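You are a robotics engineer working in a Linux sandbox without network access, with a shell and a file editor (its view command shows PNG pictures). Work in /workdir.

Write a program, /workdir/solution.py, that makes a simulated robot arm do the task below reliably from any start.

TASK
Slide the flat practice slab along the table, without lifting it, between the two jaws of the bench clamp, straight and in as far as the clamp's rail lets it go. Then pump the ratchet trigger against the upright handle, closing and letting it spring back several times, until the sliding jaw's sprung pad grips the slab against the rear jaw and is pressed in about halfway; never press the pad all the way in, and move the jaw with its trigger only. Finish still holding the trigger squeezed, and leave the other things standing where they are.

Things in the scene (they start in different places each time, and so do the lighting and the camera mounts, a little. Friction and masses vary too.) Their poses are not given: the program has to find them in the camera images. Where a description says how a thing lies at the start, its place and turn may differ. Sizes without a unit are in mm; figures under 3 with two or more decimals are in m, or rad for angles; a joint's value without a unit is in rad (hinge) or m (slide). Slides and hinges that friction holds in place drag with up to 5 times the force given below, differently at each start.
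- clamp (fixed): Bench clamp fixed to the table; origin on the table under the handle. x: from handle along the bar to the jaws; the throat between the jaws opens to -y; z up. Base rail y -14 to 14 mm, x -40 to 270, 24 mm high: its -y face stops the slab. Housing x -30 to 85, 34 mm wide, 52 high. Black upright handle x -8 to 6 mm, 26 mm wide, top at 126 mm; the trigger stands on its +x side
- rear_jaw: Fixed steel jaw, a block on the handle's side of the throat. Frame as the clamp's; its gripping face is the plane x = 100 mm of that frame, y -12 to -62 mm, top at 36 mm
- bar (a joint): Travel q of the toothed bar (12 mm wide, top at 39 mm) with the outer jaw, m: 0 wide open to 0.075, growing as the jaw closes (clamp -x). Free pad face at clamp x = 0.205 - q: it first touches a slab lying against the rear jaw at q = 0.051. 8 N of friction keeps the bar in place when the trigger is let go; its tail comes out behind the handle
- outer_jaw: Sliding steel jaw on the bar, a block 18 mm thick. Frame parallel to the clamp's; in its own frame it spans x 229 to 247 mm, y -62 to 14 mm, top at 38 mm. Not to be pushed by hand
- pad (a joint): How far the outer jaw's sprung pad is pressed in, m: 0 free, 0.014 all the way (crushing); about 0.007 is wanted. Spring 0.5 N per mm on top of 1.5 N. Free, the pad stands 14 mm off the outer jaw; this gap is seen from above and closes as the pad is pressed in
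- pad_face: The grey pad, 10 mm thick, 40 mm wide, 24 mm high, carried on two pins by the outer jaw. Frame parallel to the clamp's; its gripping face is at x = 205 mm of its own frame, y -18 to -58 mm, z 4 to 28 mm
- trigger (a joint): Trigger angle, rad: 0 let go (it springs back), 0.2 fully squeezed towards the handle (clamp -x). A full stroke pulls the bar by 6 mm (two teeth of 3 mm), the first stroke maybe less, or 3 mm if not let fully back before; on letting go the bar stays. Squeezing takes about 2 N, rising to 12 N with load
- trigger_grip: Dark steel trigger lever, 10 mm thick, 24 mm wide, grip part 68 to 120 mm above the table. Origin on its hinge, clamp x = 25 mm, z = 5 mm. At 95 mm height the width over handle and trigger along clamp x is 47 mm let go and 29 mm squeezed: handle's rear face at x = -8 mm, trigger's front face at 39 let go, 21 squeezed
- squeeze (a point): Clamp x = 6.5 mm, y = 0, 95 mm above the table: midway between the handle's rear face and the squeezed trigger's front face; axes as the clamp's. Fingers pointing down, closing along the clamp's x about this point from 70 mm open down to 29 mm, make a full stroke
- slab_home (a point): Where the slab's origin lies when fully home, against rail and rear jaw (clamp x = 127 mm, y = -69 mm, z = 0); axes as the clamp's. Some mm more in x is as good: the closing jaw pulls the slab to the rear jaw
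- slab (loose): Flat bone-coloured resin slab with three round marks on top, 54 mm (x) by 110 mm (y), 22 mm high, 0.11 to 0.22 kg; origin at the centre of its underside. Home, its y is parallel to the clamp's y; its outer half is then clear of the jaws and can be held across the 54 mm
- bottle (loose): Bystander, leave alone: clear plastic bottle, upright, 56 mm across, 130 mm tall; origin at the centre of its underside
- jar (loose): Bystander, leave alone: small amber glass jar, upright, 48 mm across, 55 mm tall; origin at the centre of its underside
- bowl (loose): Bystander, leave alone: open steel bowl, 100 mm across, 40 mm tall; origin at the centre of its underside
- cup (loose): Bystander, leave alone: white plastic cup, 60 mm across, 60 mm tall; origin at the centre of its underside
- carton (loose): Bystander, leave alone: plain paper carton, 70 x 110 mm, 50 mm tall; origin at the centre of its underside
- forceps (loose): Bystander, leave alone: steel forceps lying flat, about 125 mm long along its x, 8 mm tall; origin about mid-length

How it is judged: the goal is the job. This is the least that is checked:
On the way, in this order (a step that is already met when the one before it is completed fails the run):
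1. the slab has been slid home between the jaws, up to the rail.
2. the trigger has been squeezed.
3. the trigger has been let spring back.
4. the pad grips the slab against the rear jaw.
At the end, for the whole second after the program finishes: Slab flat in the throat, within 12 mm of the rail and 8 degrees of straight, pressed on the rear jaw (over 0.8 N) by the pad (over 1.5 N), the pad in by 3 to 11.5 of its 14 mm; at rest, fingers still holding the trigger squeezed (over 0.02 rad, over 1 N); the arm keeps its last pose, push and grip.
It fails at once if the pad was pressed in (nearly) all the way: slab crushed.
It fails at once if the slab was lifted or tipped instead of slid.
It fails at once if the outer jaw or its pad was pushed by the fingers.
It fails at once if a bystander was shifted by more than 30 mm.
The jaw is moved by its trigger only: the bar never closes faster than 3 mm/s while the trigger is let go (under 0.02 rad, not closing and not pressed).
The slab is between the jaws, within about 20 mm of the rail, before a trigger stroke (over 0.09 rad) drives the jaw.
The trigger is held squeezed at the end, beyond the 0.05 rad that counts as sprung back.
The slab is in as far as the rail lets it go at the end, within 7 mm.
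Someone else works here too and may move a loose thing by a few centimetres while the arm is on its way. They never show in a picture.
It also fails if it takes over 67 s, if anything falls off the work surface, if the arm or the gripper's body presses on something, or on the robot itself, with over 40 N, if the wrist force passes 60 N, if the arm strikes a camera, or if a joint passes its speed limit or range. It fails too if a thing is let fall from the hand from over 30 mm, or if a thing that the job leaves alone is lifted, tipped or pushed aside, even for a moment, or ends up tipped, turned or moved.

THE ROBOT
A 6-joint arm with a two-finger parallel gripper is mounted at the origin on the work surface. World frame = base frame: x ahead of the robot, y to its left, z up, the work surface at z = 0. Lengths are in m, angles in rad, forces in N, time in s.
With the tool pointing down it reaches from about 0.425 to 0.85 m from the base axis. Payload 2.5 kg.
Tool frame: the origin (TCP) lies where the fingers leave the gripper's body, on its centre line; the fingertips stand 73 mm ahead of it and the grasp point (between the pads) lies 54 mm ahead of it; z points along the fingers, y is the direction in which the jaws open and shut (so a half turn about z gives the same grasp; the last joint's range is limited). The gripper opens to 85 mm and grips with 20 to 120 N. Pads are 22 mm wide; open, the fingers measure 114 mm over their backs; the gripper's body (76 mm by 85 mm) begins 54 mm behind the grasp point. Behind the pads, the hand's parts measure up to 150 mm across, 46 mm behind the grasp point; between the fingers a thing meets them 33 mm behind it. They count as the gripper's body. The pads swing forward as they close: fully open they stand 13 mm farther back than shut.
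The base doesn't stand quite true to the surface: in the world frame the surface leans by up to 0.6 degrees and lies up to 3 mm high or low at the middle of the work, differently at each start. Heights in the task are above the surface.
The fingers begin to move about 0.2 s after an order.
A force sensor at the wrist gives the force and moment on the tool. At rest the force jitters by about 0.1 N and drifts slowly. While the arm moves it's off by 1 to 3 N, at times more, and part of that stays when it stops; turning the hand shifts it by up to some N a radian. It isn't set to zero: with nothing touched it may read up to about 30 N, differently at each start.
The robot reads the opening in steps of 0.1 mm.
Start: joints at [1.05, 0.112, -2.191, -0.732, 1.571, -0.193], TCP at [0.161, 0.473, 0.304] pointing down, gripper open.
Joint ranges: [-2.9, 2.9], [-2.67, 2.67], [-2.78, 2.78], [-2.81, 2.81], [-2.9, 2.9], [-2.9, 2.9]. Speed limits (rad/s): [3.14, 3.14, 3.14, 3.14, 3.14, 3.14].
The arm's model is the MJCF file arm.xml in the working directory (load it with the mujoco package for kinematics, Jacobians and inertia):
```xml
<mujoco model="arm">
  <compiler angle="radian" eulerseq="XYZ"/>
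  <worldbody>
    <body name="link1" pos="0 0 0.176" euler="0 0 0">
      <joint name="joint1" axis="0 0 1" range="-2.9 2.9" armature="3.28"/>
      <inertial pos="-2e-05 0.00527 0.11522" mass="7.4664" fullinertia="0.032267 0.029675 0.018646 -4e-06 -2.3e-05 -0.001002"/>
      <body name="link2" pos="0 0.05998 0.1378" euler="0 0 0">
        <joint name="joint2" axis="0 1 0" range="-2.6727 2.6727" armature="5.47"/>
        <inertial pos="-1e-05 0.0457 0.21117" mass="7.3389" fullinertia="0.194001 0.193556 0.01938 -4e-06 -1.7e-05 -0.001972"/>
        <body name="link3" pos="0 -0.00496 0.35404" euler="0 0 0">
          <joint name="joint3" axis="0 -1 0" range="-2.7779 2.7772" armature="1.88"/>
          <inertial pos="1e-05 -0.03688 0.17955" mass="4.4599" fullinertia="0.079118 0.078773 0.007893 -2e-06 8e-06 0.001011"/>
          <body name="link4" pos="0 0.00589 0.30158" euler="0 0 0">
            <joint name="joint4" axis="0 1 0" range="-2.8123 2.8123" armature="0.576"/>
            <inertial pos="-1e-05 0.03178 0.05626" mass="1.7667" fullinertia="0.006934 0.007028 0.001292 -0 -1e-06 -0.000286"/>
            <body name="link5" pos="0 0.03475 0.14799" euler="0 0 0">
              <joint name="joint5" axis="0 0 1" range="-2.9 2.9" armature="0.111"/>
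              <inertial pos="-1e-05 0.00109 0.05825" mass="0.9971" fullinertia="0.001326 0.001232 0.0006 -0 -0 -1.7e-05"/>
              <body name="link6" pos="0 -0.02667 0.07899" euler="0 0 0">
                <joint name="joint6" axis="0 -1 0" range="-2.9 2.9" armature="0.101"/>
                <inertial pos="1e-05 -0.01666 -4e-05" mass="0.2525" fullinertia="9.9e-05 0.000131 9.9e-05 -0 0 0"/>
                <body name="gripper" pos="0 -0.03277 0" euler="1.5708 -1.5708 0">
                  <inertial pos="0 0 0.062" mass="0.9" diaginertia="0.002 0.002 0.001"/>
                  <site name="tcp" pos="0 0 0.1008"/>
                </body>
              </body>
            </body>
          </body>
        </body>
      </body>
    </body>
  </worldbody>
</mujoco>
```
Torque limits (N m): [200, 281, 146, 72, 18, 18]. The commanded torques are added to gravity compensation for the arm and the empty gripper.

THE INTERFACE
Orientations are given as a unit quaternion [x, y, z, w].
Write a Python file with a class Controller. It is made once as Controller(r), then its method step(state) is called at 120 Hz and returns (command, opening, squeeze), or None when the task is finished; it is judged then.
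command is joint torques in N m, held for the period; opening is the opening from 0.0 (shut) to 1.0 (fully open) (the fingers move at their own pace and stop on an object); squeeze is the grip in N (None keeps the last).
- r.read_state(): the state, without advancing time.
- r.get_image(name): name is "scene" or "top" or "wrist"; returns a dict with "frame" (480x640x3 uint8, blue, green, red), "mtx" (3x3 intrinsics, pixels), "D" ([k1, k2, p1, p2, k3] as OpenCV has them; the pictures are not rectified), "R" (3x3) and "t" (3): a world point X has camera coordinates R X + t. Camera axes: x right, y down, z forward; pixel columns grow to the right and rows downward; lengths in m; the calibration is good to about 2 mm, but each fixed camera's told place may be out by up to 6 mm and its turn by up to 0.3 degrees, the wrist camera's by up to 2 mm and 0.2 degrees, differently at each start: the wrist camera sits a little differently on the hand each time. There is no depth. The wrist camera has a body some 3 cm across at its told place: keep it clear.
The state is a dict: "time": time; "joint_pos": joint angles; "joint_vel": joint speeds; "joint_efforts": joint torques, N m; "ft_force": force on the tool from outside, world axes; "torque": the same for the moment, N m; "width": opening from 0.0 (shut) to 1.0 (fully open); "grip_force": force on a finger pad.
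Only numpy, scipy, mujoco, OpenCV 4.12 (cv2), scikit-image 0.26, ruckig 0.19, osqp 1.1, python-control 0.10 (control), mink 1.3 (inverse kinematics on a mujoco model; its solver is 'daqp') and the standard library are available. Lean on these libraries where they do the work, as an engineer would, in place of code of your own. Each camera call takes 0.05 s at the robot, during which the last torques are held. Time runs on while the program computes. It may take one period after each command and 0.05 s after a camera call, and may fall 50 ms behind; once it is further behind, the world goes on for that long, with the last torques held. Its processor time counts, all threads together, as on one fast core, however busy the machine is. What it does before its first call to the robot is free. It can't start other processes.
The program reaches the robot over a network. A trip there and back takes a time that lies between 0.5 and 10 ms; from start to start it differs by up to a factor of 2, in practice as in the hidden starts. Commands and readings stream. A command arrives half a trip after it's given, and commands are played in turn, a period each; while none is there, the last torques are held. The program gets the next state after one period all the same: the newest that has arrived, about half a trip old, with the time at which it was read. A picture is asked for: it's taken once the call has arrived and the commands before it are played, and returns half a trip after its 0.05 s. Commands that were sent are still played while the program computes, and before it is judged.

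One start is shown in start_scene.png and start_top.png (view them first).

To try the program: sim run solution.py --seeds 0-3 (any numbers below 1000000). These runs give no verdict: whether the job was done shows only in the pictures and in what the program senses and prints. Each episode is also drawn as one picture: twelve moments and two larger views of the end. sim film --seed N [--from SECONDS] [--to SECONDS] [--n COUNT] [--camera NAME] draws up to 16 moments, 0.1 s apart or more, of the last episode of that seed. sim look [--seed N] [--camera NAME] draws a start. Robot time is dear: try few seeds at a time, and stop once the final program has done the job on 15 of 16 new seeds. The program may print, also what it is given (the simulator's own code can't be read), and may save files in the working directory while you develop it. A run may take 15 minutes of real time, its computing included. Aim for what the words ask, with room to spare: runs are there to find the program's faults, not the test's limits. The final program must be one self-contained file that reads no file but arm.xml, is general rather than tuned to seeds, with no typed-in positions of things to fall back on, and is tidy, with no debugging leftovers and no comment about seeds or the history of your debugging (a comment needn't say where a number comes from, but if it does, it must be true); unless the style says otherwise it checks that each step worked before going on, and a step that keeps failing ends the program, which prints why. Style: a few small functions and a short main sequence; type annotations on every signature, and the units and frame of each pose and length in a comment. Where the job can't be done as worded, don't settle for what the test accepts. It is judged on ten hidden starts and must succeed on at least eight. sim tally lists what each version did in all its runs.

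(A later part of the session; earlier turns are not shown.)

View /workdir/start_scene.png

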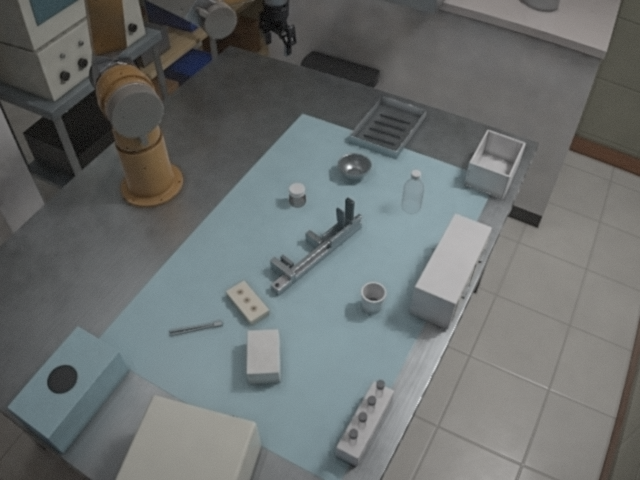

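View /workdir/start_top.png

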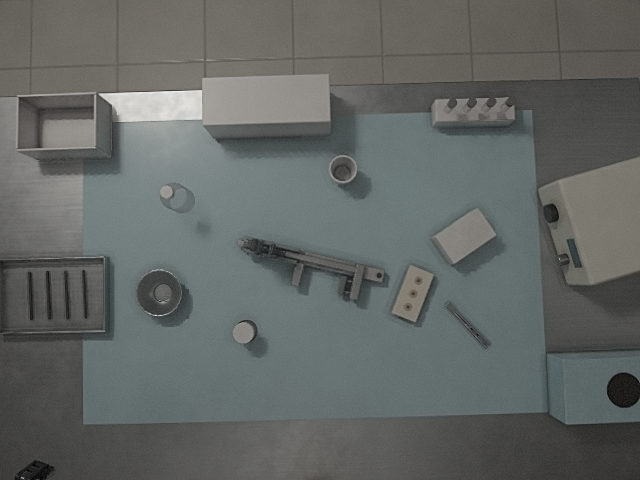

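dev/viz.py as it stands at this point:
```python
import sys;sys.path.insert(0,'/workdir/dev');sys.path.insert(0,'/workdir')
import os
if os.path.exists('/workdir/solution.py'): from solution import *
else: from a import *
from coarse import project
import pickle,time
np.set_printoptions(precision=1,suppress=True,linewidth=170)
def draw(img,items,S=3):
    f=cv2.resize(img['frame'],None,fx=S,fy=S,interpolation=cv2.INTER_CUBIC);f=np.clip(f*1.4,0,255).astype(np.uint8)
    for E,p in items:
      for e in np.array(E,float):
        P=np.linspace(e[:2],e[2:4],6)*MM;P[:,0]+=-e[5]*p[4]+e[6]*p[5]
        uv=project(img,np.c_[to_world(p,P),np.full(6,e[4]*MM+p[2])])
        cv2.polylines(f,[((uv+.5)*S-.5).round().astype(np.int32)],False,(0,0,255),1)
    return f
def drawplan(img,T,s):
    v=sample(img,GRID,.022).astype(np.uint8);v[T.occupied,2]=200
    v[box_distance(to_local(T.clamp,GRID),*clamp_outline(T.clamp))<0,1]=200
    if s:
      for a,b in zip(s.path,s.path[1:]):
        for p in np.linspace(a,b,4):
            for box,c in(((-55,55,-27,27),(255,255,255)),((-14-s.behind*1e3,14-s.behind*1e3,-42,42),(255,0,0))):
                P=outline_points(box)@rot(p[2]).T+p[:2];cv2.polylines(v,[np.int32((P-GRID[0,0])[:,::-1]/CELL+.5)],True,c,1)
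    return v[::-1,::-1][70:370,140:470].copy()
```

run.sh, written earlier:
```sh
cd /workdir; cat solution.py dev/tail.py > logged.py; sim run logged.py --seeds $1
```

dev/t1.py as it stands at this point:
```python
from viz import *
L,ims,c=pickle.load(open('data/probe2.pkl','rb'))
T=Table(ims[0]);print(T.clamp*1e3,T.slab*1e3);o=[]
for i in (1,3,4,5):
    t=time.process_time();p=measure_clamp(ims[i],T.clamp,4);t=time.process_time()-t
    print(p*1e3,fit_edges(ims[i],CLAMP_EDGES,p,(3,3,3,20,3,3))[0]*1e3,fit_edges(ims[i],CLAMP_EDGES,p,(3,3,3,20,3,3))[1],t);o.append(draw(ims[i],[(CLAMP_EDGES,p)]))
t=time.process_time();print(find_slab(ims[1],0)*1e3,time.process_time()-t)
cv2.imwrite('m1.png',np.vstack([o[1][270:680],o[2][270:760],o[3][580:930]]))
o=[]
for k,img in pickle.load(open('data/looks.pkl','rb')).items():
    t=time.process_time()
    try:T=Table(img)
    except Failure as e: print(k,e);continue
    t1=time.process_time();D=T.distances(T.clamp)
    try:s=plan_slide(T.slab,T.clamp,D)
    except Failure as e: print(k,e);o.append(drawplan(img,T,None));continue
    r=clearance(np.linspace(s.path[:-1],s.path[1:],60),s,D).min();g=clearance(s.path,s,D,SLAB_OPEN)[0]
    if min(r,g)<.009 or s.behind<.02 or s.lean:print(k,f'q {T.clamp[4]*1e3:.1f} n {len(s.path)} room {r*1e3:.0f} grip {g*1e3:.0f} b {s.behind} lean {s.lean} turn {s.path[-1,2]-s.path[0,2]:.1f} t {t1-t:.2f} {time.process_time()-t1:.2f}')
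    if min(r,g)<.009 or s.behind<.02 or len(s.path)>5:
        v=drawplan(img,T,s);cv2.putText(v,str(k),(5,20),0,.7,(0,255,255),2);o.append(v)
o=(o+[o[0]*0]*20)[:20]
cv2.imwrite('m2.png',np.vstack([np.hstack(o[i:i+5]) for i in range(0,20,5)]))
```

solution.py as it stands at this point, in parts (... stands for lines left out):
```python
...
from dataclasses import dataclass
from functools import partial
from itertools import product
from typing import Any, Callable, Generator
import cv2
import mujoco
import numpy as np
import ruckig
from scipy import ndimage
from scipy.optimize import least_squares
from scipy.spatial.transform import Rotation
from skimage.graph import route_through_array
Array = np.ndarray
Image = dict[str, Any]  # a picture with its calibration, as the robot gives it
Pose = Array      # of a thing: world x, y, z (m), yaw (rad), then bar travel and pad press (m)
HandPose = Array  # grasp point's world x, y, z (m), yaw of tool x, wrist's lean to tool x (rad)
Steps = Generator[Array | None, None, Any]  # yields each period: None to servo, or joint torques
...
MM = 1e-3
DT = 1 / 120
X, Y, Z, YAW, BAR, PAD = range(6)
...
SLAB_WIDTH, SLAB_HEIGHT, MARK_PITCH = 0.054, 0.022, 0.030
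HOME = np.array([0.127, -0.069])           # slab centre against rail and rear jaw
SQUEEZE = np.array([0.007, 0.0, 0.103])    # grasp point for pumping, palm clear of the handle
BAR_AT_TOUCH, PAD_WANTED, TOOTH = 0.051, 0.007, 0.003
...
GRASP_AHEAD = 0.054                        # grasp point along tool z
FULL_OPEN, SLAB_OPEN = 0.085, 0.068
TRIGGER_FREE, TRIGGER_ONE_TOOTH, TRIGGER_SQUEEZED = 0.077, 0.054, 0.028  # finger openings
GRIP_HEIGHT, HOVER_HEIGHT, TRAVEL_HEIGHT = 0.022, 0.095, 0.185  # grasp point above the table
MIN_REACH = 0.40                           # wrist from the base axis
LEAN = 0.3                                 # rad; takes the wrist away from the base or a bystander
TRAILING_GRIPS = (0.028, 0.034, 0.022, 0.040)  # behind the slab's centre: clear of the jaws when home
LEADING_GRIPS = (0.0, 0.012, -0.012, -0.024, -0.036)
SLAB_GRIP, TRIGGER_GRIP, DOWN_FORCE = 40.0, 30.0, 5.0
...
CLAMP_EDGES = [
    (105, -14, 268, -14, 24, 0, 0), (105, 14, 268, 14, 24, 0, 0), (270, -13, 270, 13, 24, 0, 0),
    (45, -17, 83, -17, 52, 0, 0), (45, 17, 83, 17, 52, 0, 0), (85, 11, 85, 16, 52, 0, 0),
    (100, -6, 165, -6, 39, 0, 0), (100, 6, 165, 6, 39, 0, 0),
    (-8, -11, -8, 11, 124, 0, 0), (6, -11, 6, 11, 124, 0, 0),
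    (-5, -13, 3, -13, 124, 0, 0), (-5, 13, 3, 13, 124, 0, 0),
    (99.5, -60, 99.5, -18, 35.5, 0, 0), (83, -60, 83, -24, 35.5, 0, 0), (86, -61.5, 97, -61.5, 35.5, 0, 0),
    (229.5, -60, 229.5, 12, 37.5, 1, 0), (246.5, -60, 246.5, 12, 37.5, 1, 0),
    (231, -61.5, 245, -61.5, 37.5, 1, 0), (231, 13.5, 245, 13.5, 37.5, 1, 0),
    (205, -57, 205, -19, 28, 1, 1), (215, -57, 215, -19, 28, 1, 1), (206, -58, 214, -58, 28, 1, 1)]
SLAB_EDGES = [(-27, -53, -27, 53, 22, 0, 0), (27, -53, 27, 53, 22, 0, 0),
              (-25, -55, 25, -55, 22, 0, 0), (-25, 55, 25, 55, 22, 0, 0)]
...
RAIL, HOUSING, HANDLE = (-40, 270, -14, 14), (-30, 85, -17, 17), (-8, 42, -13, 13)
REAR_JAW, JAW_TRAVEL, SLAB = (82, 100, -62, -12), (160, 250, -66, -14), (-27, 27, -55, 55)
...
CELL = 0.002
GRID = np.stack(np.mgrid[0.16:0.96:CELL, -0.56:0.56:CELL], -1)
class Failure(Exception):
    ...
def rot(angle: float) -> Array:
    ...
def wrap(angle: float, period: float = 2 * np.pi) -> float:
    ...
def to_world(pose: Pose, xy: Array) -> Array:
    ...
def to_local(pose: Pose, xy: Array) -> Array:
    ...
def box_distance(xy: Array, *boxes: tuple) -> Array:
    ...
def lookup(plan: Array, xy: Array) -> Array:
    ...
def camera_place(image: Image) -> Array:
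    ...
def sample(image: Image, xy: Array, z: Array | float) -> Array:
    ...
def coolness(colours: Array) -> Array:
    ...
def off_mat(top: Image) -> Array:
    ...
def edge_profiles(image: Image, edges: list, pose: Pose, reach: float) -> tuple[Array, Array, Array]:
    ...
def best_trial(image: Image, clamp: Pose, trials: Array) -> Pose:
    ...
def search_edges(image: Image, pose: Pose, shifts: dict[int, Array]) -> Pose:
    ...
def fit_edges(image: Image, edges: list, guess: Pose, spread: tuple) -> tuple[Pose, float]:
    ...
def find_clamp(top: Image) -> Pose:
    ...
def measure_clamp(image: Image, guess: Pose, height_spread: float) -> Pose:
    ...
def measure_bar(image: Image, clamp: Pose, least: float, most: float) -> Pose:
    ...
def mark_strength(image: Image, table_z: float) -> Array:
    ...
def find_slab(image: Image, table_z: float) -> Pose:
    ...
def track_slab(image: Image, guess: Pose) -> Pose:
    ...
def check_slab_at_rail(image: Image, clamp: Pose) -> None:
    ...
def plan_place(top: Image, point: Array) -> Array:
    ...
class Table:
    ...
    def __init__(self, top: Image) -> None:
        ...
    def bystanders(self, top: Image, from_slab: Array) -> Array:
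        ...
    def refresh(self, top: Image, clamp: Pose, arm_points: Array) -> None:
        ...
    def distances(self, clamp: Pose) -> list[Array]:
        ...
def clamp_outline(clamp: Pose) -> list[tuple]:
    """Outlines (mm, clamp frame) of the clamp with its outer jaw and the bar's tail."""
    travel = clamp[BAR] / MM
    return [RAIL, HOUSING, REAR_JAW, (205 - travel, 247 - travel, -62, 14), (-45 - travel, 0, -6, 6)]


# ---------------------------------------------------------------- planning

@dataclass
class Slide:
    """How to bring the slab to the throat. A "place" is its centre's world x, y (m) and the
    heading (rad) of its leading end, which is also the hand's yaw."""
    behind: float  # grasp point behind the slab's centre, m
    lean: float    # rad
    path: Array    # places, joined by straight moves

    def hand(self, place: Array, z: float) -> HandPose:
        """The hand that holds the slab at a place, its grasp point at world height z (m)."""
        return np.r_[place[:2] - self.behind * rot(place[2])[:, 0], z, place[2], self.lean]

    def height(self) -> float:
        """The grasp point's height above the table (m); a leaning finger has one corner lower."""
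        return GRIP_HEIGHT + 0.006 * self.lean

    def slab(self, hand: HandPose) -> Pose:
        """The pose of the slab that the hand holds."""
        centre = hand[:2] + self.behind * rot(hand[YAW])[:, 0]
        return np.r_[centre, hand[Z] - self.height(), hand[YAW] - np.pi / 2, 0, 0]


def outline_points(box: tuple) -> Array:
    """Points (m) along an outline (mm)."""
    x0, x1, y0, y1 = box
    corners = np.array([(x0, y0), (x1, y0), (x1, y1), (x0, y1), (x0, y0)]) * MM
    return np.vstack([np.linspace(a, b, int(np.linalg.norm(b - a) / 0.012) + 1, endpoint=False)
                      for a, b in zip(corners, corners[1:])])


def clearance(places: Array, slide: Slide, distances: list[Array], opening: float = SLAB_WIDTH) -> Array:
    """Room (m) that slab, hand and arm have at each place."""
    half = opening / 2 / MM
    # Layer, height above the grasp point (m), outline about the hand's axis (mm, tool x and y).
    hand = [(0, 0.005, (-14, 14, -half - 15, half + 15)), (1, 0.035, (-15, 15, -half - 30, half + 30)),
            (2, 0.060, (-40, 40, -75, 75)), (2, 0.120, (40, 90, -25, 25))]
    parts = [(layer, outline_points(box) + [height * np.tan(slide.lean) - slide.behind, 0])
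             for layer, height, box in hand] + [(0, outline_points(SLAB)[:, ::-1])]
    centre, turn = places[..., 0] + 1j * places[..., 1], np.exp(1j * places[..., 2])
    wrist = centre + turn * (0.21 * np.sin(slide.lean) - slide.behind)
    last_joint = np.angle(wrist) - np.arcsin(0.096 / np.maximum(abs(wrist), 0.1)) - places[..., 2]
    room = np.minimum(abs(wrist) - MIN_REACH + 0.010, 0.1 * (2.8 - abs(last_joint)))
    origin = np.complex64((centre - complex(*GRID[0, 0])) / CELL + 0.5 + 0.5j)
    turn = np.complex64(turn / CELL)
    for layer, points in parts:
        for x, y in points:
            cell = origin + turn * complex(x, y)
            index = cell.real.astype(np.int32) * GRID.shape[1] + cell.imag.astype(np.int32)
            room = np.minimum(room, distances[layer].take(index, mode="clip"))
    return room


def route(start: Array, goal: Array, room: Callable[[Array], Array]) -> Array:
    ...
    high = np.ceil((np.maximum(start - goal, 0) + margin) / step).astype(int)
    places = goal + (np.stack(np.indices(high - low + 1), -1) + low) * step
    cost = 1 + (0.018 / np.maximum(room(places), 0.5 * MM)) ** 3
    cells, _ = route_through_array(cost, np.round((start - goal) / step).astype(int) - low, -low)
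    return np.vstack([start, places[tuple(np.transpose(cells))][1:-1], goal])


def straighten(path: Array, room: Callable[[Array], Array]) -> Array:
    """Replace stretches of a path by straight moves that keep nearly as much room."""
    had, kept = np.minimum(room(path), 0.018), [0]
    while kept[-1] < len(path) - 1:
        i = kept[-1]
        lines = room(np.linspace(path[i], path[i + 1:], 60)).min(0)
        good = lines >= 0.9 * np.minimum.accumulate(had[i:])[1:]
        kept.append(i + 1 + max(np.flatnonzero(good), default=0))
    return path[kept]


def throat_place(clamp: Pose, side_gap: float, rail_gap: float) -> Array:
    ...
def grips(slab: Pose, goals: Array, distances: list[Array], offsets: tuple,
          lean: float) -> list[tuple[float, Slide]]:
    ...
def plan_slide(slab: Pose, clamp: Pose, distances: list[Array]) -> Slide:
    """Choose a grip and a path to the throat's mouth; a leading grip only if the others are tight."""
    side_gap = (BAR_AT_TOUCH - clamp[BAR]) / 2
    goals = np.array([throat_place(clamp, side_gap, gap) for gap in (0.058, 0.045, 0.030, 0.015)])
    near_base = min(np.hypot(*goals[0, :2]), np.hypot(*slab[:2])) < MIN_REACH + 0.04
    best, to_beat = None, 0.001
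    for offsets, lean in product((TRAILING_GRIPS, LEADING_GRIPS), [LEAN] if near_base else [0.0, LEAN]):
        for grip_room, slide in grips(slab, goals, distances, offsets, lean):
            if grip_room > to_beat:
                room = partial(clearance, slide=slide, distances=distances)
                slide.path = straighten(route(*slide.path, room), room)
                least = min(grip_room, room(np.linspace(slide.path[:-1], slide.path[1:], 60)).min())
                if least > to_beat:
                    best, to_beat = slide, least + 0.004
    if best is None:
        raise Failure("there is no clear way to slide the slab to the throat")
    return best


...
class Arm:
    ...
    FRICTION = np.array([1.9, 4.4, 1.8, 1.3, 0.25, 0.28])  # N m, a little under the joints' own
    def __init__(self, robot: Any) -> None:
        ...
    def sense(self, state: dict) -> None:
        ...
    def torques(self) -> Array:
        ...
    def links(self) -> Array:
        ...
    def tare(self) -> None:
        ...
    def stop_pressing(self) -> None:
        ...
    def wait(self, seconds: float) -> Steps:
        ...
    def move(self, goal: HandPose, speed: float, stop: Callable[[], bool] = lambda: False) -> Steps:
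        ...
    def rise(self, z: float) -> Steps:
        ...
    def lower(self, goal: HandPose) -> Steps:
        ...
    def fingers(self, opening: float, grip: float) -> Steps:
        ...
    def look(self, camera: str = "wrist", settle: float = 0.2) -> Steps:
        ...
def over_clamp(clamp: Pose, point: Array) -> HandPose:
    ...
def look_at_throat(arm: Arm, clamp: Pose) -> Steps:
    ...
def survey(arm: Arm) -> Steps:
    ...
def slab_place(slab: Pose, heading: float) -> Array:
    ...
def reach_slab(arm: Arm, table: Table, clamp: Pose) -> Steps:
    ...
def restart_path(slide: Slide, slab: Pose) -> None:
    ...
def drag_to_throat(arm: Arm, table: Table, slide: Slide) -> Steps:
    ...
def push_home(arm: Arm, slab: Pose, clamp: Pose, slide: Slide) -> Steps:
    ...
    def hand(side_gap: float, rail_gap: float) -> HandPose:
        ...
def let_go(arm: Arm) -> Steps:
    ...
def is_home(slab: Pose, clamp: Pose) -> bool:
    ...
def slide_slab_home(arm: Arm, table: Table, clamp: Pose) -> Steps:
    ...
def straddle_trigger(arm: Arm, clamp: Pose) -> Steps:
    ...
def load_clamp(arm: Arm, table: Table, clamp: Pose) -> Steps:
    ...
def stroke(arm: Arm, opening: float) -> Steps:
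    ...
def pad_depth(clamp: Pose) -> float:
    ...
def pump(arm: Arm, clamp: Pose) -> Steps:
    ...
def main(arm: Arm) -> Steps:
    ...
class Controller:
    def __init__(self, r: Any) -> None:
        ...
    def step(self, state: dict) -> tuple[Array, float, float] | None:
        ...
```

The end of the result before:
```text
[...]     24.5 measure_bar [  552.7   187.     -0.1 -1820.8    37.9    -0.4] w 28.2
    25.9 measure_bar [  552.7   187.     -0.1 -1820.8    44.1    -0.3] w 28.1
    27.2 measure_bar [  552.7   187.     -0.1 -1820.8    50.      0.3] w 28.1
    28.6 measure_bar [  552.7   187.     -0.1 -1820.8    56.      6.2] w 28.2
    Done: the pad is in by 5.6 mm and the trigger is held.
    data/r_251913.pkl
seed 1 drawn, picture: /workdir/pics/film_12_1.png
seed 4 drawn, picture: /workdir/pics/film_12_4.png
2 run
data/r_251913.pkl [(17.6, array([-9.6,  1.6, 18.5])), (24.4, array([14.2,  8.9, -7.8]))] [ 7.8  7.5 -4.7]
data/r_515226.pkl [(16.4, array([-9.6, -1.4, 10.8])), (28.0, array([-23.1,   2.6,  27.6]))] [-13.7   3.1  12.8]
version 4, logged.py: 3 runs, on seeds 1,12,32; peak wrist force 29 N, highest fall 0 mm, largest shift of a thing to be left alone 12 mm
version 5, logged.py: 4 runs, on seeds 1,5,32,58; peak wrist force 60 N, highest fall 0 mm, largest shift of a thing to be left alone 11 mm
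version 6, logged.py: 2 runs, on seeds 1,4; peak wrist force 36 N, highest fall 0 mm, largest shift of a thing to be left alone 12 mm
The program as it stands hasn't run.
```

```bash
cd /workdir; sim tally; sim film --seed 1 --from 3 --to 13 --n 12 --camera top; cat > dev/t6.py <<'E'
from viz import *
L,E=pickle.load(open(sys.argv[1],'rb'))
T=Table(E[0][2][0]);slab,clamp=E[3][3],E[2][3];D=T.distances(clamp);s=plan_slide(slab,clamp,D);print(s.path*1e3,clearance(s.path,s,D,SLAB_OPEN)*1e3)
v=cv2.resize(drawplan(E[0][2][0],T,s),(640,480))
o=[E[0][2][0]['frame'],v]+[e[2][0]['frame'] for e in E[2:6]]
cv2.imwrite('m2.png',np.vstack([np.hstack(o[:3]),np.hstack(o[3:])]))
E
python dev/t6.py data/r_515226.pkl; cp $(ls -t pics/*.png | head -1) m1.png
```

View /workdir/m1.png

View /workdir/m2.png

```text
version 1, probe.py: 1 runs, on seeds 0; peak wrist force 1 N, highest fall 0 mm, largest shift of a thing to be left alone 0 mm
version 2, probe2.py: 1 runs, on seeds 0; peak wrist force 2 N, highest fall 0 mm, largest shift of a thing to be left alone 0 mm
version 3, logged.py: 1 runs, on seeds 0; peak wrist force 30 N, highest fall 0 mm, largest shift of a thing to be left alone 0 mm
version 4, logged.py: 3 runs, on seeds 1,12,32; peak wrist force 29 N, highest fall 0 mm, largest shift of a thing to be left alone 12 mm
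version 5, logged.py: 4 runs, on seeds 1,5,32,58; peak wrist force 60 N, highest fall 0 mm, largest shift of a thing to be left alone 11 mm
version 6, logged.py: 2 runs, on seeds 1,4; peak wrist force 36 N, highest fall 0 mm, largest shift of a thing to be left alone 12 mm
The program as it stands hasn't run.
picture: /workdir/pics/part_0_1.png
[[  542.3  -207.9 -3180.4]
 [  604.5  -124.3   264.2]] [13.  16.1]
```

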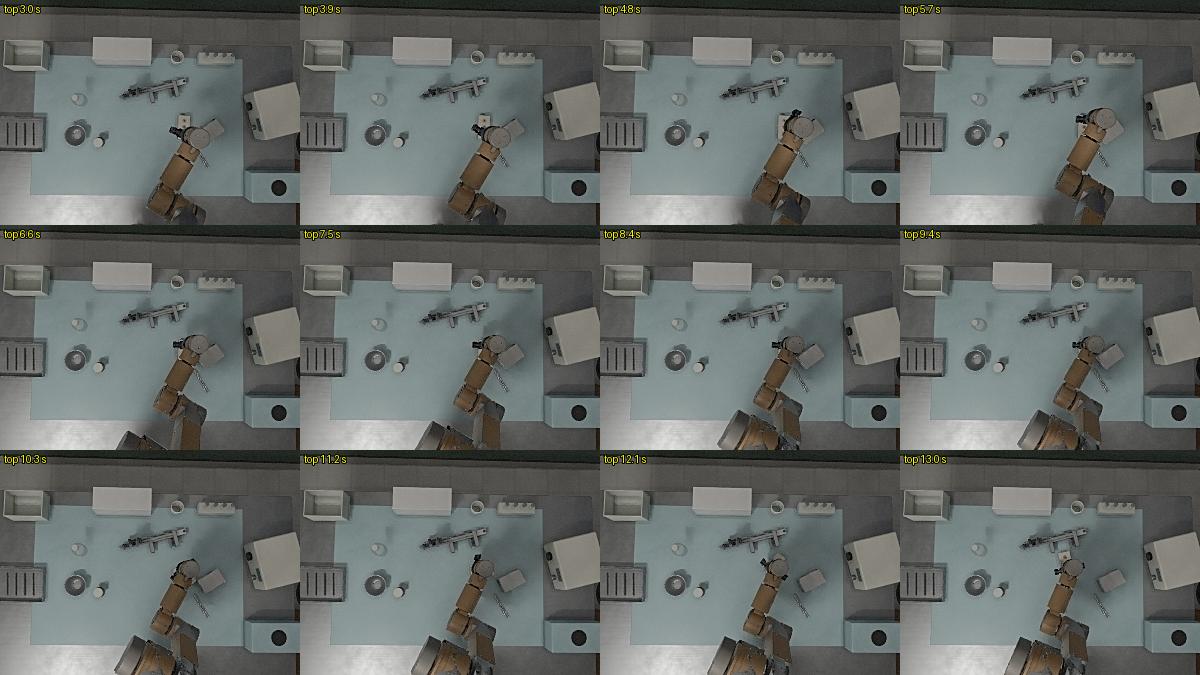

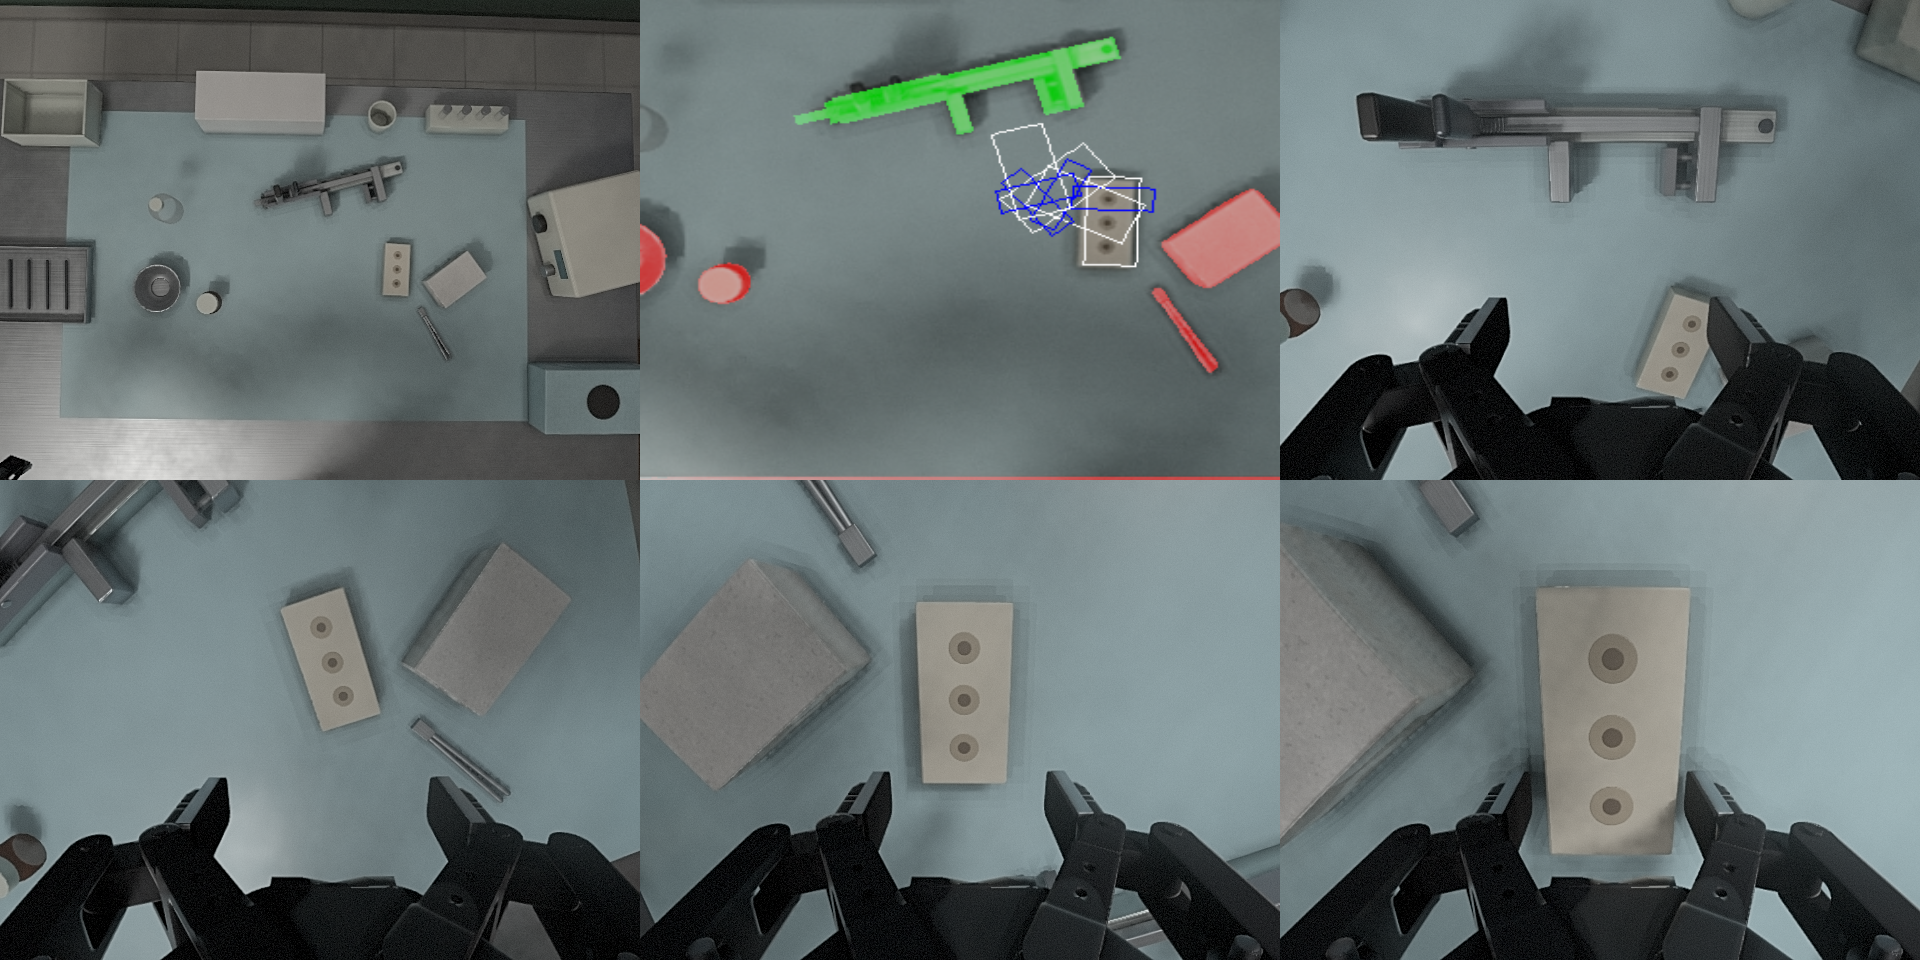

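```bash
cd /workdir; python - <<'E'
s=open('solution.py').read()
def R(a,b):
    global s
    assert a in s,a
    s=s.replace(a,b)
R("    def height(self)",'''    def sweep(self, start: Array, end: Array) -> Array:
        """The places passed while the hand, not the slab's centre, goes straight between two."""
        places = np.linspace(start, end, 100)
        ahead = self.behind * np.stack([np.cos(places[..., 2]), np.sin(places[..., 2])], -1)
        places[..., :2] += ahead - np.linspace(ahead[0], ahead[-1], 100)
        return places

    def height(self)''')
R("def straighten(path: Array,","def straighten(path: Array, slide: Slide,")
R("room(np.linspace(path[i], path[i + 1:], 60))","room(slide.sweep(path[i], path[i + 1:]))")
R("straighten(route(*slide.path, room), room)","straighten(route(*slide.path, room), slide, room)")
R("room(np.linspace(slide.path[:-1], slide.path[1:], 60))","room(slide.sweep(slide.path[:-1], slide.path[1:]))")
R('''def outline_points(box: tuple) -> Array:
    """Points (m) along an outline (mm)."""''','''def outline_points(box: tuple, spacing: float = 0.006) -> Array:
    """Points (m) along an outline (mm), at most `spacing` (m) apart."""''')
R("/ 0.012) + 1","/ spacing) + 1")
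R('''    parts = [(layer, outline_points(box) + [height * np.tan(slide.lean) - slide.behind, 0])
             for layer, height, box in hand] + [(0, outline_points(SLAB)[:, ::-1])]
''','''    parts = [(0, outline_points(SLAB)[:, ::-1])]
    for layer, height, box in hand:
        ahead = height * np.tan(slide.lean) - slide.behind
        parts.append((layer, outline_points(box, 0.006 + 0.004 * layer) + [ahead, 0]))
''')
R("best, to_beat = None, 0.001","best, to_beat = None, 0.003")
R("# places, joined by straight moves","# places, joined by straight moves of the hand")
open('solution.py','w').write(s)
E
sed -i 's/np.linspace(s.path\[:-1\],s.path\[1:\],60)/s.sweep(s.path[:-1],s.path[1:])/' dev/t1.py; python dev/t1.py | tail -n +7; sh dev/run.sh 1,8 | grep -v -e _slab -e measure_; sim tally | tail -2
```

```bash
cd /workdir; cat solution.py | sed -n '1,75p;405,720p'; awk 'length>110' solution.py
```

```text
2 q 22.4 n 2 room 17 grip 75 b 0.028 lean 0.3 turn -0.5 t 0.41 0.25
4 q 32.9 n 6 room 11 grip 15 b 0.028 lean 0.3 turn -1.1 t 0.42 0.40
5 q 18.8 n 5 room 16 grip 39 b 0.028 lean 0.3 turn 1.4 t 0.42 0.39
8 q 21.9 n 3 room 8 grip 15 b 0.028 lean 0.3 turn 1.0 t 0.43 0.28
12 q 33.8 n 6 room 14 grip 20 b 0.0 lean 0.3 turn 0.6 t 0.42 0.62
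21 q 35.6 n 2 room 13 grip 50 b 0.028 lean 0.3 turn -0.8 t 0.43 0.24
27 q 23.5 n 3 room 18 grip 60 b 0.028 lean 0.3 turn 0.6 t 0.35 0.22
28 there is no clear way to slide the slab to the throat
29 q 18.4 n 4 room 10 grip 51 b 0.028 lean 0.3 turn 1.5 t 0.35 0.30
30 q 25.0 n 2 room 11 grip 30 b 0.028 lean 0.3 turn -0.4 t 0.37 0.17
32 q 33.0 n 2 room 14 grip 15 b -0.024 lean 0.0 turn -0.1 t 0.35 0.18
34 q 27.3 n 4 room 10 grip 67 b 0.028 lean 0.3 turn -0.5 t 0.38 0.26
40 there is no clear way to slide the slab to the throat
43 q 25.4 n 2 room 16 grip 30 b 0.028 lean 0.3 turn -1.5 t 0.41 0.27
53 q 35.6 n 2 room 12 grip 57 b 0.028 lean 0.3 turn -0.7 t 0.43 0.24
58 q 26.0 n 4 room 5 grip 76 b 0.028 lean 0.0 turn -1.3 t 0.43 2.19
seed 1: ran (31.07 s, 0.62 s of it while the program computed)
  peaks (forces smoothed over 0.04 s; joint_speed as a share of its limit): {'wrist_N': 35.51, 'joint_speed': 0.52}
  printed:
    3.3 plan 0.028 0.0 4
    Done: the pad is in by 6.3 mm and the trigger is held.
    data/r_515226.pkl
seed 8: ran (25.95 s, 0.82 s of it while the program computed)
  peaks (forces smoothed over 0.04 s; joint_speed as a share of its limit): {'wrist_N': 17.72, 'joint_speed': 0.53}; upsets: ['slab was moved 16 mm at 2.2 s']
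  printed:
    2.9 plan 0.028 0.3 3
    Trying again: the slab is no longer at the rail.
    Trying again: there is no clear way to slide the slab to the throat.
    Trying again: there is no clear way to slide the slab to the throat.
    Stopped: there is no clear way to slide the slab to the throat.
    data/r_437947.pkl
seed 1 drawn, picture: /workdir/pics/film_14_1.png
seed 8 drawn, picture: /workdir/pics/film_14_8.png
2 run
version 7, logged.py: 2 runs, on seeds 1,8; peak wrist force 36 N, highest fall 0 mm, largest shift of a thing to be left alone 0 mm
The program as it stands hasn't run.
```

```text
"""Slide the slab into the bench clamp, then pump the trigger until the pad is half pressed in.

Units are m, rad, N and s; tables marked "mm" are in millimetres.
Frames: "world" is the robot's base frame, "clamp" and "slab" are the things' own frames.
"""
from dataclasses import dataclass
from functools import partial
from itertools import product
from typing import Any, Callable, Generator

import cv2
import mujoco
import numpy as np
import ruckig
from scipy import ndimage
from scipy.optimize import least_squares
from scipy.spatial.transform import Rotation
from skimage.graph import route_through_array

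Array = np.ndarray
Image = dict[str, Any]  # a picture with its calibration, as the robot gives it
Pose = Array      # of a thing: world x, y, z (m), yaw (rad), then bar travel and pad press (m)
HandPose = Array  # grasp point's world x, y, z (m), yaw of tool x, wrist's lean to tool x (rad)
Steps = Generator[Array | None, None, Any]  # yields each period: None to servo, or joint torques

cv2.setNumThreads(1)
MM = 1e-3
DT = 1 / 120
X, Y, Z, YAW, BAR, PAD = range(6)

# The task; lengths in m, places in the clamp frame.
SLAB_WIDTH, SLAB_HEIGHT, MARK_PITCH = 0.054, 0.022, 0.030
HOME = np.array([0.127, -0.069])           # slab centre against rail and rear jaw
SQUEEZE = np.array([0.007, 0.0, 0.103])    # grasp point for pumping, palm clear of the handle
BAR_AT_TOUCH, PAD_WANTED, TOOTH = 0.051, 0.007, 0.003

# The hand; lengths in m, forces in N.
GRASP_AHEAD = 0.054                        # grasp point along tool z
FULL_OPEN, SLAB_OPEN = 0.085, 0.068
TRIGGER_FREE, TRIGGER_ONE_TOOTH, TRIGGER_SQUEEZED = 0.077, 0.054, 0.028  # finger openings
GRIP_HEIGHT, HOVER_HEIGHT, TRAVEL_HEIGHT = 0.022, 0.095, 0.185  # grasp point above the table
MIN_REACH = 0.40                           # wrist from the base axis
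LEAN = 0.3                                 # rad; takes the wrist away from the base or a bystander
TRAILING_GRIPS = (0.028, 0.034, 0.022, 0.040)  # behind the slab's centre: clear of the jaws when home
LEADING_GRIPS = (0.0, 0.012, -0.012, -0.024, -0.036)
SLAB_GRIP, TRIGGER_GRIP, DOWN_FORCE = 40.0, 30.0, 5.0

# Edges of top faces, mm, own frame: x0, y0, x1, y1, z, moves with the bar, moves with the pad.
# The jaws' edges are rounded, so they are set in by half a millimetre.
CLAMP_EDGES = [
    (105, -14, 268, -14, 24, 0, 0), (105, 14, 268, 14, 24, 0, 0), (270, -13, 270, 13, 24, 0, 0),
    (45, -17, 83, -17, 52, 0, 0), (45, 17, 83, 17, 52, 0, 0), (85, 11, 85, 16, 52, 0, 0),
    (100, -6, 165, -6, 39, 0, 0), (100, 6, 165, 6, 39, 0, 0),
    (-8, -11, -8, 11, 124, 0, 0), (6, -11, 6, 11, 124, 0, 0),
    (-5, -13, 3, -13, 124, 0, 0), (-5, 13, 3, 13, 124, 0, 0),
    (99.5, -60, 99.5, -18, 35.5, 0, 0), (83, -60, 83, -24, 35.5, 0, 0), (86, -61.5, 97, -61.5, 35.5, 0, 0),
    (229.5, -60, 229.5, 12, 37.5, 1, 0), (246.5, -60, 246.5, 12, 37.5, 1, 0),
    (231, -61.5, 245, -61.5, 37.5, 1, 0), (231, 13.5, 245, 13.5, 37.5, 1, 0),
    (205, -57, 205, -19, 28, 1, 1), (215, -57, 215, -19, 28, 1, 1), (206, -58, 214, -58, 28, 1, 1)]
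SLAB_EDGES = [(-27, -53, -27, 53, 22, 0, 0), (27, -53, 27, 53, 22, 0, 0),
              (-25, -55, 25, -55, 22, 0, 0), (-25, 55, 25, 55, 22, 0, 0)]

# Outlines from above, mm, own frame: x from, x to, y from, y to.
RAIL, HOUSING, HANDLE = (-40, 270, -14, 14), (-30, 85, -17, 17), (-8, 42, -13, 13)
REAR_JAW, JAW_TRAVEL, SLAB = (82, 100, -62, -12), (160, 250, -66, -14), (-27, 27, -55, 55)

# Plan views cover the table in the arm's reach; GRID holds each cell's world x, y (m).
CELL = 0.002
GRID = np.stack(np.mgrid[0.16:0.96:CELL, -0.56:0.56:CELL], -1)


class Failure(Exception):
    """A step that did not work."""


        parts.append((layer, outline_points(box, 0.006 + 0.004 * layer) + [ahead, 0]))
    centre, turn = places[..., 0] + 1j * places[..., 1], np.exp(1j * places[..., 2])
    wrist = centre + turn * (0.21 * np.sin(slide.lean) - slide.behind)
    last_joint = np.angle(wrist) - np.arcsin(0.096 / np.maximum(abs(wrist), 0.1)) - places[..., 2]
    room = np.minimum(abs(wrist) - MIN_REACH + 0.010, 0.1 * (2.8 - abs(last_joint)))
    origin = np.complex64((centre - complex(*GRID[0, 0])) / CELL + 0.5 + 0.5j)
    turn = np.complex64(turn / CELL)
    for layer, points in parts:
        for x, y in points:
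            cell = origin + turn * complex(x, y)
            index = cell.real.astype(np.int32) * GRID.shape[1] + cell.imag.astype(np.int32)
            room = np.minimum(room, distances[layer].take(index, mode="clip"))
    return room


def route(start: Array, goal: Array, room: Callable[[Array], Array]) -> Array:
    """Places from start to goal, on a grid, trading length against room."""
    step, margin = np.array([0.006, 0.006, 0.12]), np.array([0.13, 0.13, 0.8])
    low = np.floor((np.minimum(start - goal, 0) - margin) / step).astype(int)
    high = np.ceil((np.maximum(start - goal, 0) + margin) / step).astype(int)
    places = goal + (np.stack(np.indices(high - low + 1), -1) + low) * step
    cost = 1 + (0.018 / np.maximum(room(places), 0.5 * MM)) ** 3
    cells, _ = route_through_array(cost, np.round((start - goal) / step).astype(int) - low, -low)
    return np.vstack([start, places[tuple(np.transpose(cells))][1:-1], goal])


def straighten(path: Array, slide: Slide, room: Callable[[Array], Array]) -> Array:
    """Replace stretches of a path by straight moves that keep nearly as much room."""
    had, kept = np.minimum(room(path), 0.018), [0]
    while kept[-1] < len(path) - 1:
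        i = kept[-1]
        lines = room(slide.sweep(path[i], path[i + 1:])).min(0)
        good = lines >= 0.9 * np.minimum.accumulate(had[i:])[1:]
        kept.append(i + 1 + max(np.flatnonzero(good), default=0))
    return path[kept]


def throat_place(clamp: Pose, side_gap: float, rail_gap: float) -> Array:
    """The slab's place when straight in the throat, with gaps (m) to rear jaw and rail."""
    return np.r_[to_world(clamp, HOME + [side_gap, -rail_gap]), wrap(clamp[YAW] + np.pi / 2)]


def grips(slab: Pose, goals: Array, distances: list[Array], offsets: tuple,
          lean: float) -> list[tuple[float, Slide]]:
    """For either end leading, the grip among `offsets` (m) with most room (m); best first.

    Each is bound for the first of the goal places that has room for it.
    """
    bearing = np.arctan2(slab[Y], slab[X]) - 0.2  # yaw at the middle of the last joint's range
    options = []
    for end in (np.pi / 2, -np.pi / 2):
        start = np.r_[slab[:2], bearing + wrap(slab[YAW] + end - bearing)]
        slides = [Slide(behind, lean, start[None]) for behind in offsets]
        rooms = [min(clearance(s.path, s, distances, SLAB_OPEN)[0], 0.010) for s in slides]
        slide = slides[np.argmax(rooms)]
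        goal = goals[np.argmax(np.minimum(clearance(goals, slide, distances), 0.008))]
        slide.path = np.array([start, goal])
        options.append((max(rooms), slide))
    return sorted(options, key=lambda option: (-option[0], np.ptp(option[1].path[:, 2])))


def plan_slide(slab: Pose, clamp: Pose, distances: list[Array]) -> Slide:
    """Choose a grip and a path to the throat's mouth; a leading grip only if the others are tight."""
    side_gap = (BAR_AT_TOUCH - clamp[BAR]) / 2
    goals = np.array([throat_place(clamp, side_gap, gap) for gap in (0.058, 0.045, 0.030, 0.015)])
    near_base = min(np.hypot(*goals[0, :2]), np.hypot(*slab[:2])) < MIN_REACH + 0.04
    best, to_beat = None, 0.003
    for offsets, lean in product((TRAILING_GRIPS, LEADING_GRIPS), [LEAN] if near_base else [0.0, LEAN]):
        for grip_room, slide in grips(slab, goals, distances, offsets, lean):
            if grip_room > to_beat:
                room = partial(clearance, slide=slide, distances=distances)
                slide.path = straighten(route(*slide.path, room), slide, room)
                least = min(grip_room, room(slide.sweep(slide.path[:-1], slide.path[1:])).min())
                if least > to_beat:
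                    best, to_beat = slide, least + 0.004
    if best is None:
        raise Failure("there is no clear way to slide the slab to the throat")
    return best


# ---------------------------------------------------------------- motion

class Arm:
    """Computed-torque servo of the grasp point, and the moves built on it."""

    FRICTION = np.array([1.9, 4.4, 1.8, 1.3, 0.25, 0.28])  # N m, a little under the joints' own

    def __init__(self, robot: Any) -> None:
        self.model = mujoco.MjModel.from_xml_path("arm.xml")
        self.model.opt.gravity[:] = 0  # the robot compensates gravity itself
        self.data = mujoco.MjData(self.model)
        self.robot = robot
        self.opening, self.grip = FULL_OPEN, SLAB_GRIP
        self.integral = np.zeros(6)
        self.speed, self.acceleration = np.zeros((2, 5))
        self.pressing: float | None = None  # force to keep on the table, N
        self.give = 0.0                     # height added to the target to keep that force, m
        self.on_handle = False              # go slack as the fingers close on the fixed handle
        state = robot.read_state()
        self.raw_force = self.zero_force = np.array(state["ft_force"])
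        self.sense(state)
        self.target: HandPose = np.r_[self.point, np.arctan2(self.axes[1, 0], self.axes[0, 0]), 0]

    def sense(self, state: dict) -> None:
        self.data.qpos[:], self.data.qvel[:] = state["joint_pos"], state["joint_vel"]
        mujoco.mj_forward(self.model, self.data)
        self.axes = self.data.site_xmat[0].reshape(3, 3).copy()
        self.point = self.data.site_xpos[0] + GRASP_AHEAD * self.axes[:, 2]  # m, world
        self.width = state["width"] * FULL_OPEN
        self.raw_force = self.raw_force + 0.25 * (state["ft_force"] - self.raw_force)
        self.force = self.raw_force - self.zero_force

    def torques(self) -> Array:
        if self.pressing:
            self.give += np.clip(self.force[Z] - self.pressing, -8, 8) * 0.8 * MM * DT
        yaw, lean = self.target[3:]
        wanted_axes = Rotation.from_euler("ZYX", [yaw, lean, np.pi]).as_matrix()
        error = np.r_[self.target[:3] + [0, 0, self.give] - self.point,
                      Rotation.from_matrix(wanted_axes @ self.axes.T).as_rotvec()]
        twist = np.zeros((6, 5))
        twist[:3, :3], twist[5, 3], twist[3:5, 4] = np.eye(3), 1, rot(yaw)[:, 1]
        jacobian, torques = np.zeros((6, 6)), np.zeros(6)
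        mujoco.mj_jac(self.model, self.data, jacobian[:3], jacobian[3:], self.point, self.model.nbody - 1)
        error, speed, acceleration = np.linalg.solve(
            jacobian, np.c_[error, twist @ self.speed, twist @ self.acceleration]).T
        if self.on_handle:
            pull = 450 * error * np.clip((self.width - TRIGGER_SQUEEZED - MM) / 0.015, 0, 1)
        else:
            self.integral = np.clip(self.integral + 2000 * error * DT, -30, 30)
            pull = 450 * error + self.integral
        mujoco.mj_mulM(self.model, self.data, torques, acceleration + pull + 34 * (speed - self.data.qvel))
        return torques + self.data.qfrc_bias + self.FRICTION * np.tanh(speed / 0.01)

    def links(self) -> Array:
        """World points (m) along the arm, from the base to the grasp point."""
        return np.vstack([self.data.xpos, self.point])

    def tare(self) -> None:
        self.zero_force, self.force = self.raw_force, np.zeros(3)

    def stop_pressing(self) -> None:
        self.target[Z] += self.give
        self.pressing, self.give = None, 0.0

    def wait(self, seconds: float) -> Steps:
        for _ in range(round(seconds / DT)):
            yield

    def move(self, goal: HandPose, speed: float, stop: Callable[[], bool] = lambda: False) -> Steps:
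        """Go straight to the goal at up to `speed` (m/s); returns whether `stop` cut it short."""
        limits = np.array([speed] * 3 + [min(10 * speed, 1.6), 0.6])
        job, path = ruckig.InputParameter(5), ruckig.Trajectory(5)
        job.current_position, job.target_position = self.target, goal
        job.max_velocity, job.max_acceleration, job.max_jerk = limits, 3.5 * limits, 25 * limits
        job.synchronization = ruckig.Synchronization.Phase
        ruckig.Ruckig(5).calculate(job, path)
        for time in np.arange(DT, path.duration + DT, DT):
            self.target, self.speed, self.acceleration = map(np.array, path.at_time(min(time, path.duration)))
            yield
            if stop():
                self.speed, self.acceleration = np.zeros((2, 5))
                return True
        return False

    def rise(self, z: float) -> Steps:
        """Straight up to world height z (m)."""
        yield from self.move(np.r_[self.target[:2], max(z, self.target[Z]), self.target[3:]], 0.25)

    def lower(self, goal: HandPose) -> Steps:
        """Down to the goal, feeling for anything in the way."""
        self.tare()
        if (yield from self.move(goal, 0.07, lambda: self.force[Z] > 8)):
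            raise Failure("the fingers met something on the way down")

    def fingers(self, opening: float, grip: float) -> Steps:
        """Order an opening (m) and wait until the fingers get there or stall."""
        self.opening, self.grip = opening, grip
        yield from self.wait(0.25)
        widths = []
        while abs(self.width - opening) > MM and len(widths) < 2 / DT:
            widths.append(self.width)
            if len(widths) > 18 and np.ptp(widths[-18:]) < 0.25 * MM:
                break
            yield

    def look(self, camera: str = "wrist", settle: float = 0.2) -> Steps:
        """Come to rest and return a picture."""
        yield from self.wait(settle)
        if not self.pressing:
            yield np.zeros(6)  # held while the picture is worked on: friction keeps the arm still
        return self.robot.get_image(camera)


# ---------------------------------------------------------------- the job

def over_clamp(clamp: Pose, point: Array) -> HandPose:
    """The hand at a point (m, clamp frame), closing along the clamp's x, its camera to +y."""
    return np.r_[to_world(clamp, point[:2]), clamp[Z] + point[Z], wrap(clamp[YAW] + np.pi / 2), 0]


def look_at_throat(arm: Arm, clamp: Pose) -> Steps:
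    """Returns a wrist picture of the whole clamp and of the slab's home."""
    yield from arm.rise(clamp[Z] + TRAVEL_HEIGHT)
    yield from arm.move(over_clamp(clamp, np.array([0.135, -0.085, TRAVEL_HEIGHT])), 0.45)
    return (yield from arm.look())


def survey(arm: Arm) -> Steps:
    """Returns the table from the top camera, and the clamp's pose from close up."""
    table = Table((yield from arm.look("top", settle=0)))
    return table, measure_clamp((yield from look_at_throat(arm, table.clamp)), table.clamp, 4)


def slab_place(slab: Pose, heading: float) -> Array:
    """The slab's place, with the end nearer to `heading` (rad) leading."""
    return np.r_[slab[:2], heading + wrap(slab[YAW] + np.pi / 2 - heading, np.pi)]


def reach_slab(arm: Arm, table: Table, clamp: Pose) -> Steps:
    """Bring the open fingers down around the slab, looking again at each stage; returns the plan."""
    yield from arm.rise(clamp[Z] + TRAVEL_HEIGHT)
    bearing = np.arctan2(table.slab[Y], table.slab[X])
    above = max(np.hypot(*table.slab[:2]) - 0.035, MIN_REACH + 0.01) * rot(bearing)[:, 0]
    arm.opening = FULL_OPEN
    yield from arm.move(np.r_[above, clamp[Z] + TRAVEL_HEIGHT, bearing, 0], 0.4)
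    table.slab = find_slab((yield from arm.look()), clamp[Z])
    table.refresh((yield from arm.look("top", settle=0)), clamp, arm.links())
    slide = plan_slide(table.slab, clamp, table.distances(clamp))

    arm.opening = SLAB_OPEN
    yield from arm.move(slide.hand(slide.path[0], clamp[Z] + TRAVEL_HEIGHT), 0.3)
    yield from arm.move(slide.hand(slide.path[0], clamp[Z] + HOVER_HEIGHT), 0.25)
    table.slab = find_slab((yield from arm.look()), table.slab[Z])
    restart_path(slide, table.slab)
    yield from arm.lower(slide.hand(slide.path[0], table.slab[Z] + slide.height()))
    restart_path(slide, track_slab((yield from arm.look()), table.slab))
    return slide


def restart_path(slide: Slide, slab: Pose) -> None:
    """Start the path from where the slab is now, if that is within a few millimetres of the plan."""
    place = slab_place(slab, slide.path[0, 2])
    if np.linalg.norm((place - slide.path[0]) * [1, 1, 0.055]) > 0.005:
        raise Failure("the slab has been moved")
    slide.path[0] = place


def drag_to_throat(arm: Arm, table: Table, slide: Slide) -> Steps:
    """Grip the slab and follow the path, pressing it lightly on the table all the way."""
    arm.tare()
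    yield from arm.fingers(0, SLAB_GRIP)
    if abs(arm.width - SLAB_WIDTH) > 0.003:
        raise Failure("the fingers did not close across the slab")
    arm.pressing = DOWN_FORCE
    yield from arm.wait(0.3)
    for place in slide.path[1:]:
        hand = slide.hand(place, arm.target[Z])
        blocked = yield from arm.move(hand, 0.10, lambda: np.hypot(*arm.force[:2]) > 22)
        table.slab = slide.slab(np.r_[arm.point, arm.target[3:]])
        if blocked:
            raise Failure("the slab met something on its way")


def push_home(arm: Arm, slab: Pose, clamp: Pose, slide: Slide) -> Steps:
    """Slide the held slab in midway between the jaws, over to the rear jaw, and up to the rail."""
    held = slab_place(track_slab((yield from arm.look()), slab), slide.path[-1, 2])
    error = (held - slide.path[-1]) * [1, 1, 0]  # the pads themselves keep it straight

    def hand(side_gap: float, rail_gap: float) -> HandPose:
        return slide.hand(throat_place(clamp, side_gap, rail_gap) - error, arm.target[Z])

    for gaps in (((BAR_AT_TOUCH - clamp[BAR]) / 2, 0.015), (0.0025, 0.005)):
        if (yield from arm.move(hand(*gaps), 0.05, lambda: np.hypot(*arm.force[:2]) > 22)):
            raise Failure("the slab caught on a jaw")
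    outward = -rot(clamp[YAW])[:, 1]
    limit = max(arm.force[:2] @ outward, 2) + 6
    if not (yield from arm.move(hand(0.0025, -0.008), 0.008, lambda: arm.force[:2] @ outward > limit)):
        raise Failure("the rail was not felt")
    yield from arm.move(np.r_[arm.point[:2], arm.target[2:]], 0.02)


def let_go(arm: Arm) -> Steps:
    """Ease off, and open the fingers clear of the slab."""
    if arm.pressing:
        arm.pressing = 1.0
        yield from arm.wait(0.2)
    arm.stop_pressing()
    yield from arm.fingers(max(arm.opening, SLAB_OPEN), SLAB_GRIP)


def is_home(slab: Pose, clamp: Pose) -> bool:
    side_gap, rail_gap = abs(to_local(clamp, slab[:2]) - HOME)
    return side_gap < 0.007 and rail_gap < 0.0035 and abs(wrap(slab[YAW] - clamp[YAW], np.pi)) < 0.06


def slide_slab_home(arm: Arm, table: Table, clamp: Pose) -> Steps:
    """Returns the clamp's pose, measured with the slab seen to be home."""
    for _ in range(2):
        slide = yield from reach_slab(arm, table, clamp)
        yield from drag_to_throat(arm, table, slide)
        if slide.behind in TRAILING_GRIPS:
            break
        yield from let_go(arm)
    else:
        raise Failure("there is no room to grip the slab's outer half")
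    yield from push_home(arm, table.slab, clamp, slide)
    yield from let_go(arm)
    image = yield from look_at_throat(arm, clamp)
    clamp = measure_clamp(image, clamp, 2)
    table.slab = find_slab(image, clamp[Z])
    if not is_home(table.slab, clamp):
        raise Failure("the slab is not home")
    return clamp


def straddle_trigger(arm: Arm, clamp: Pose) -> Steps:
```

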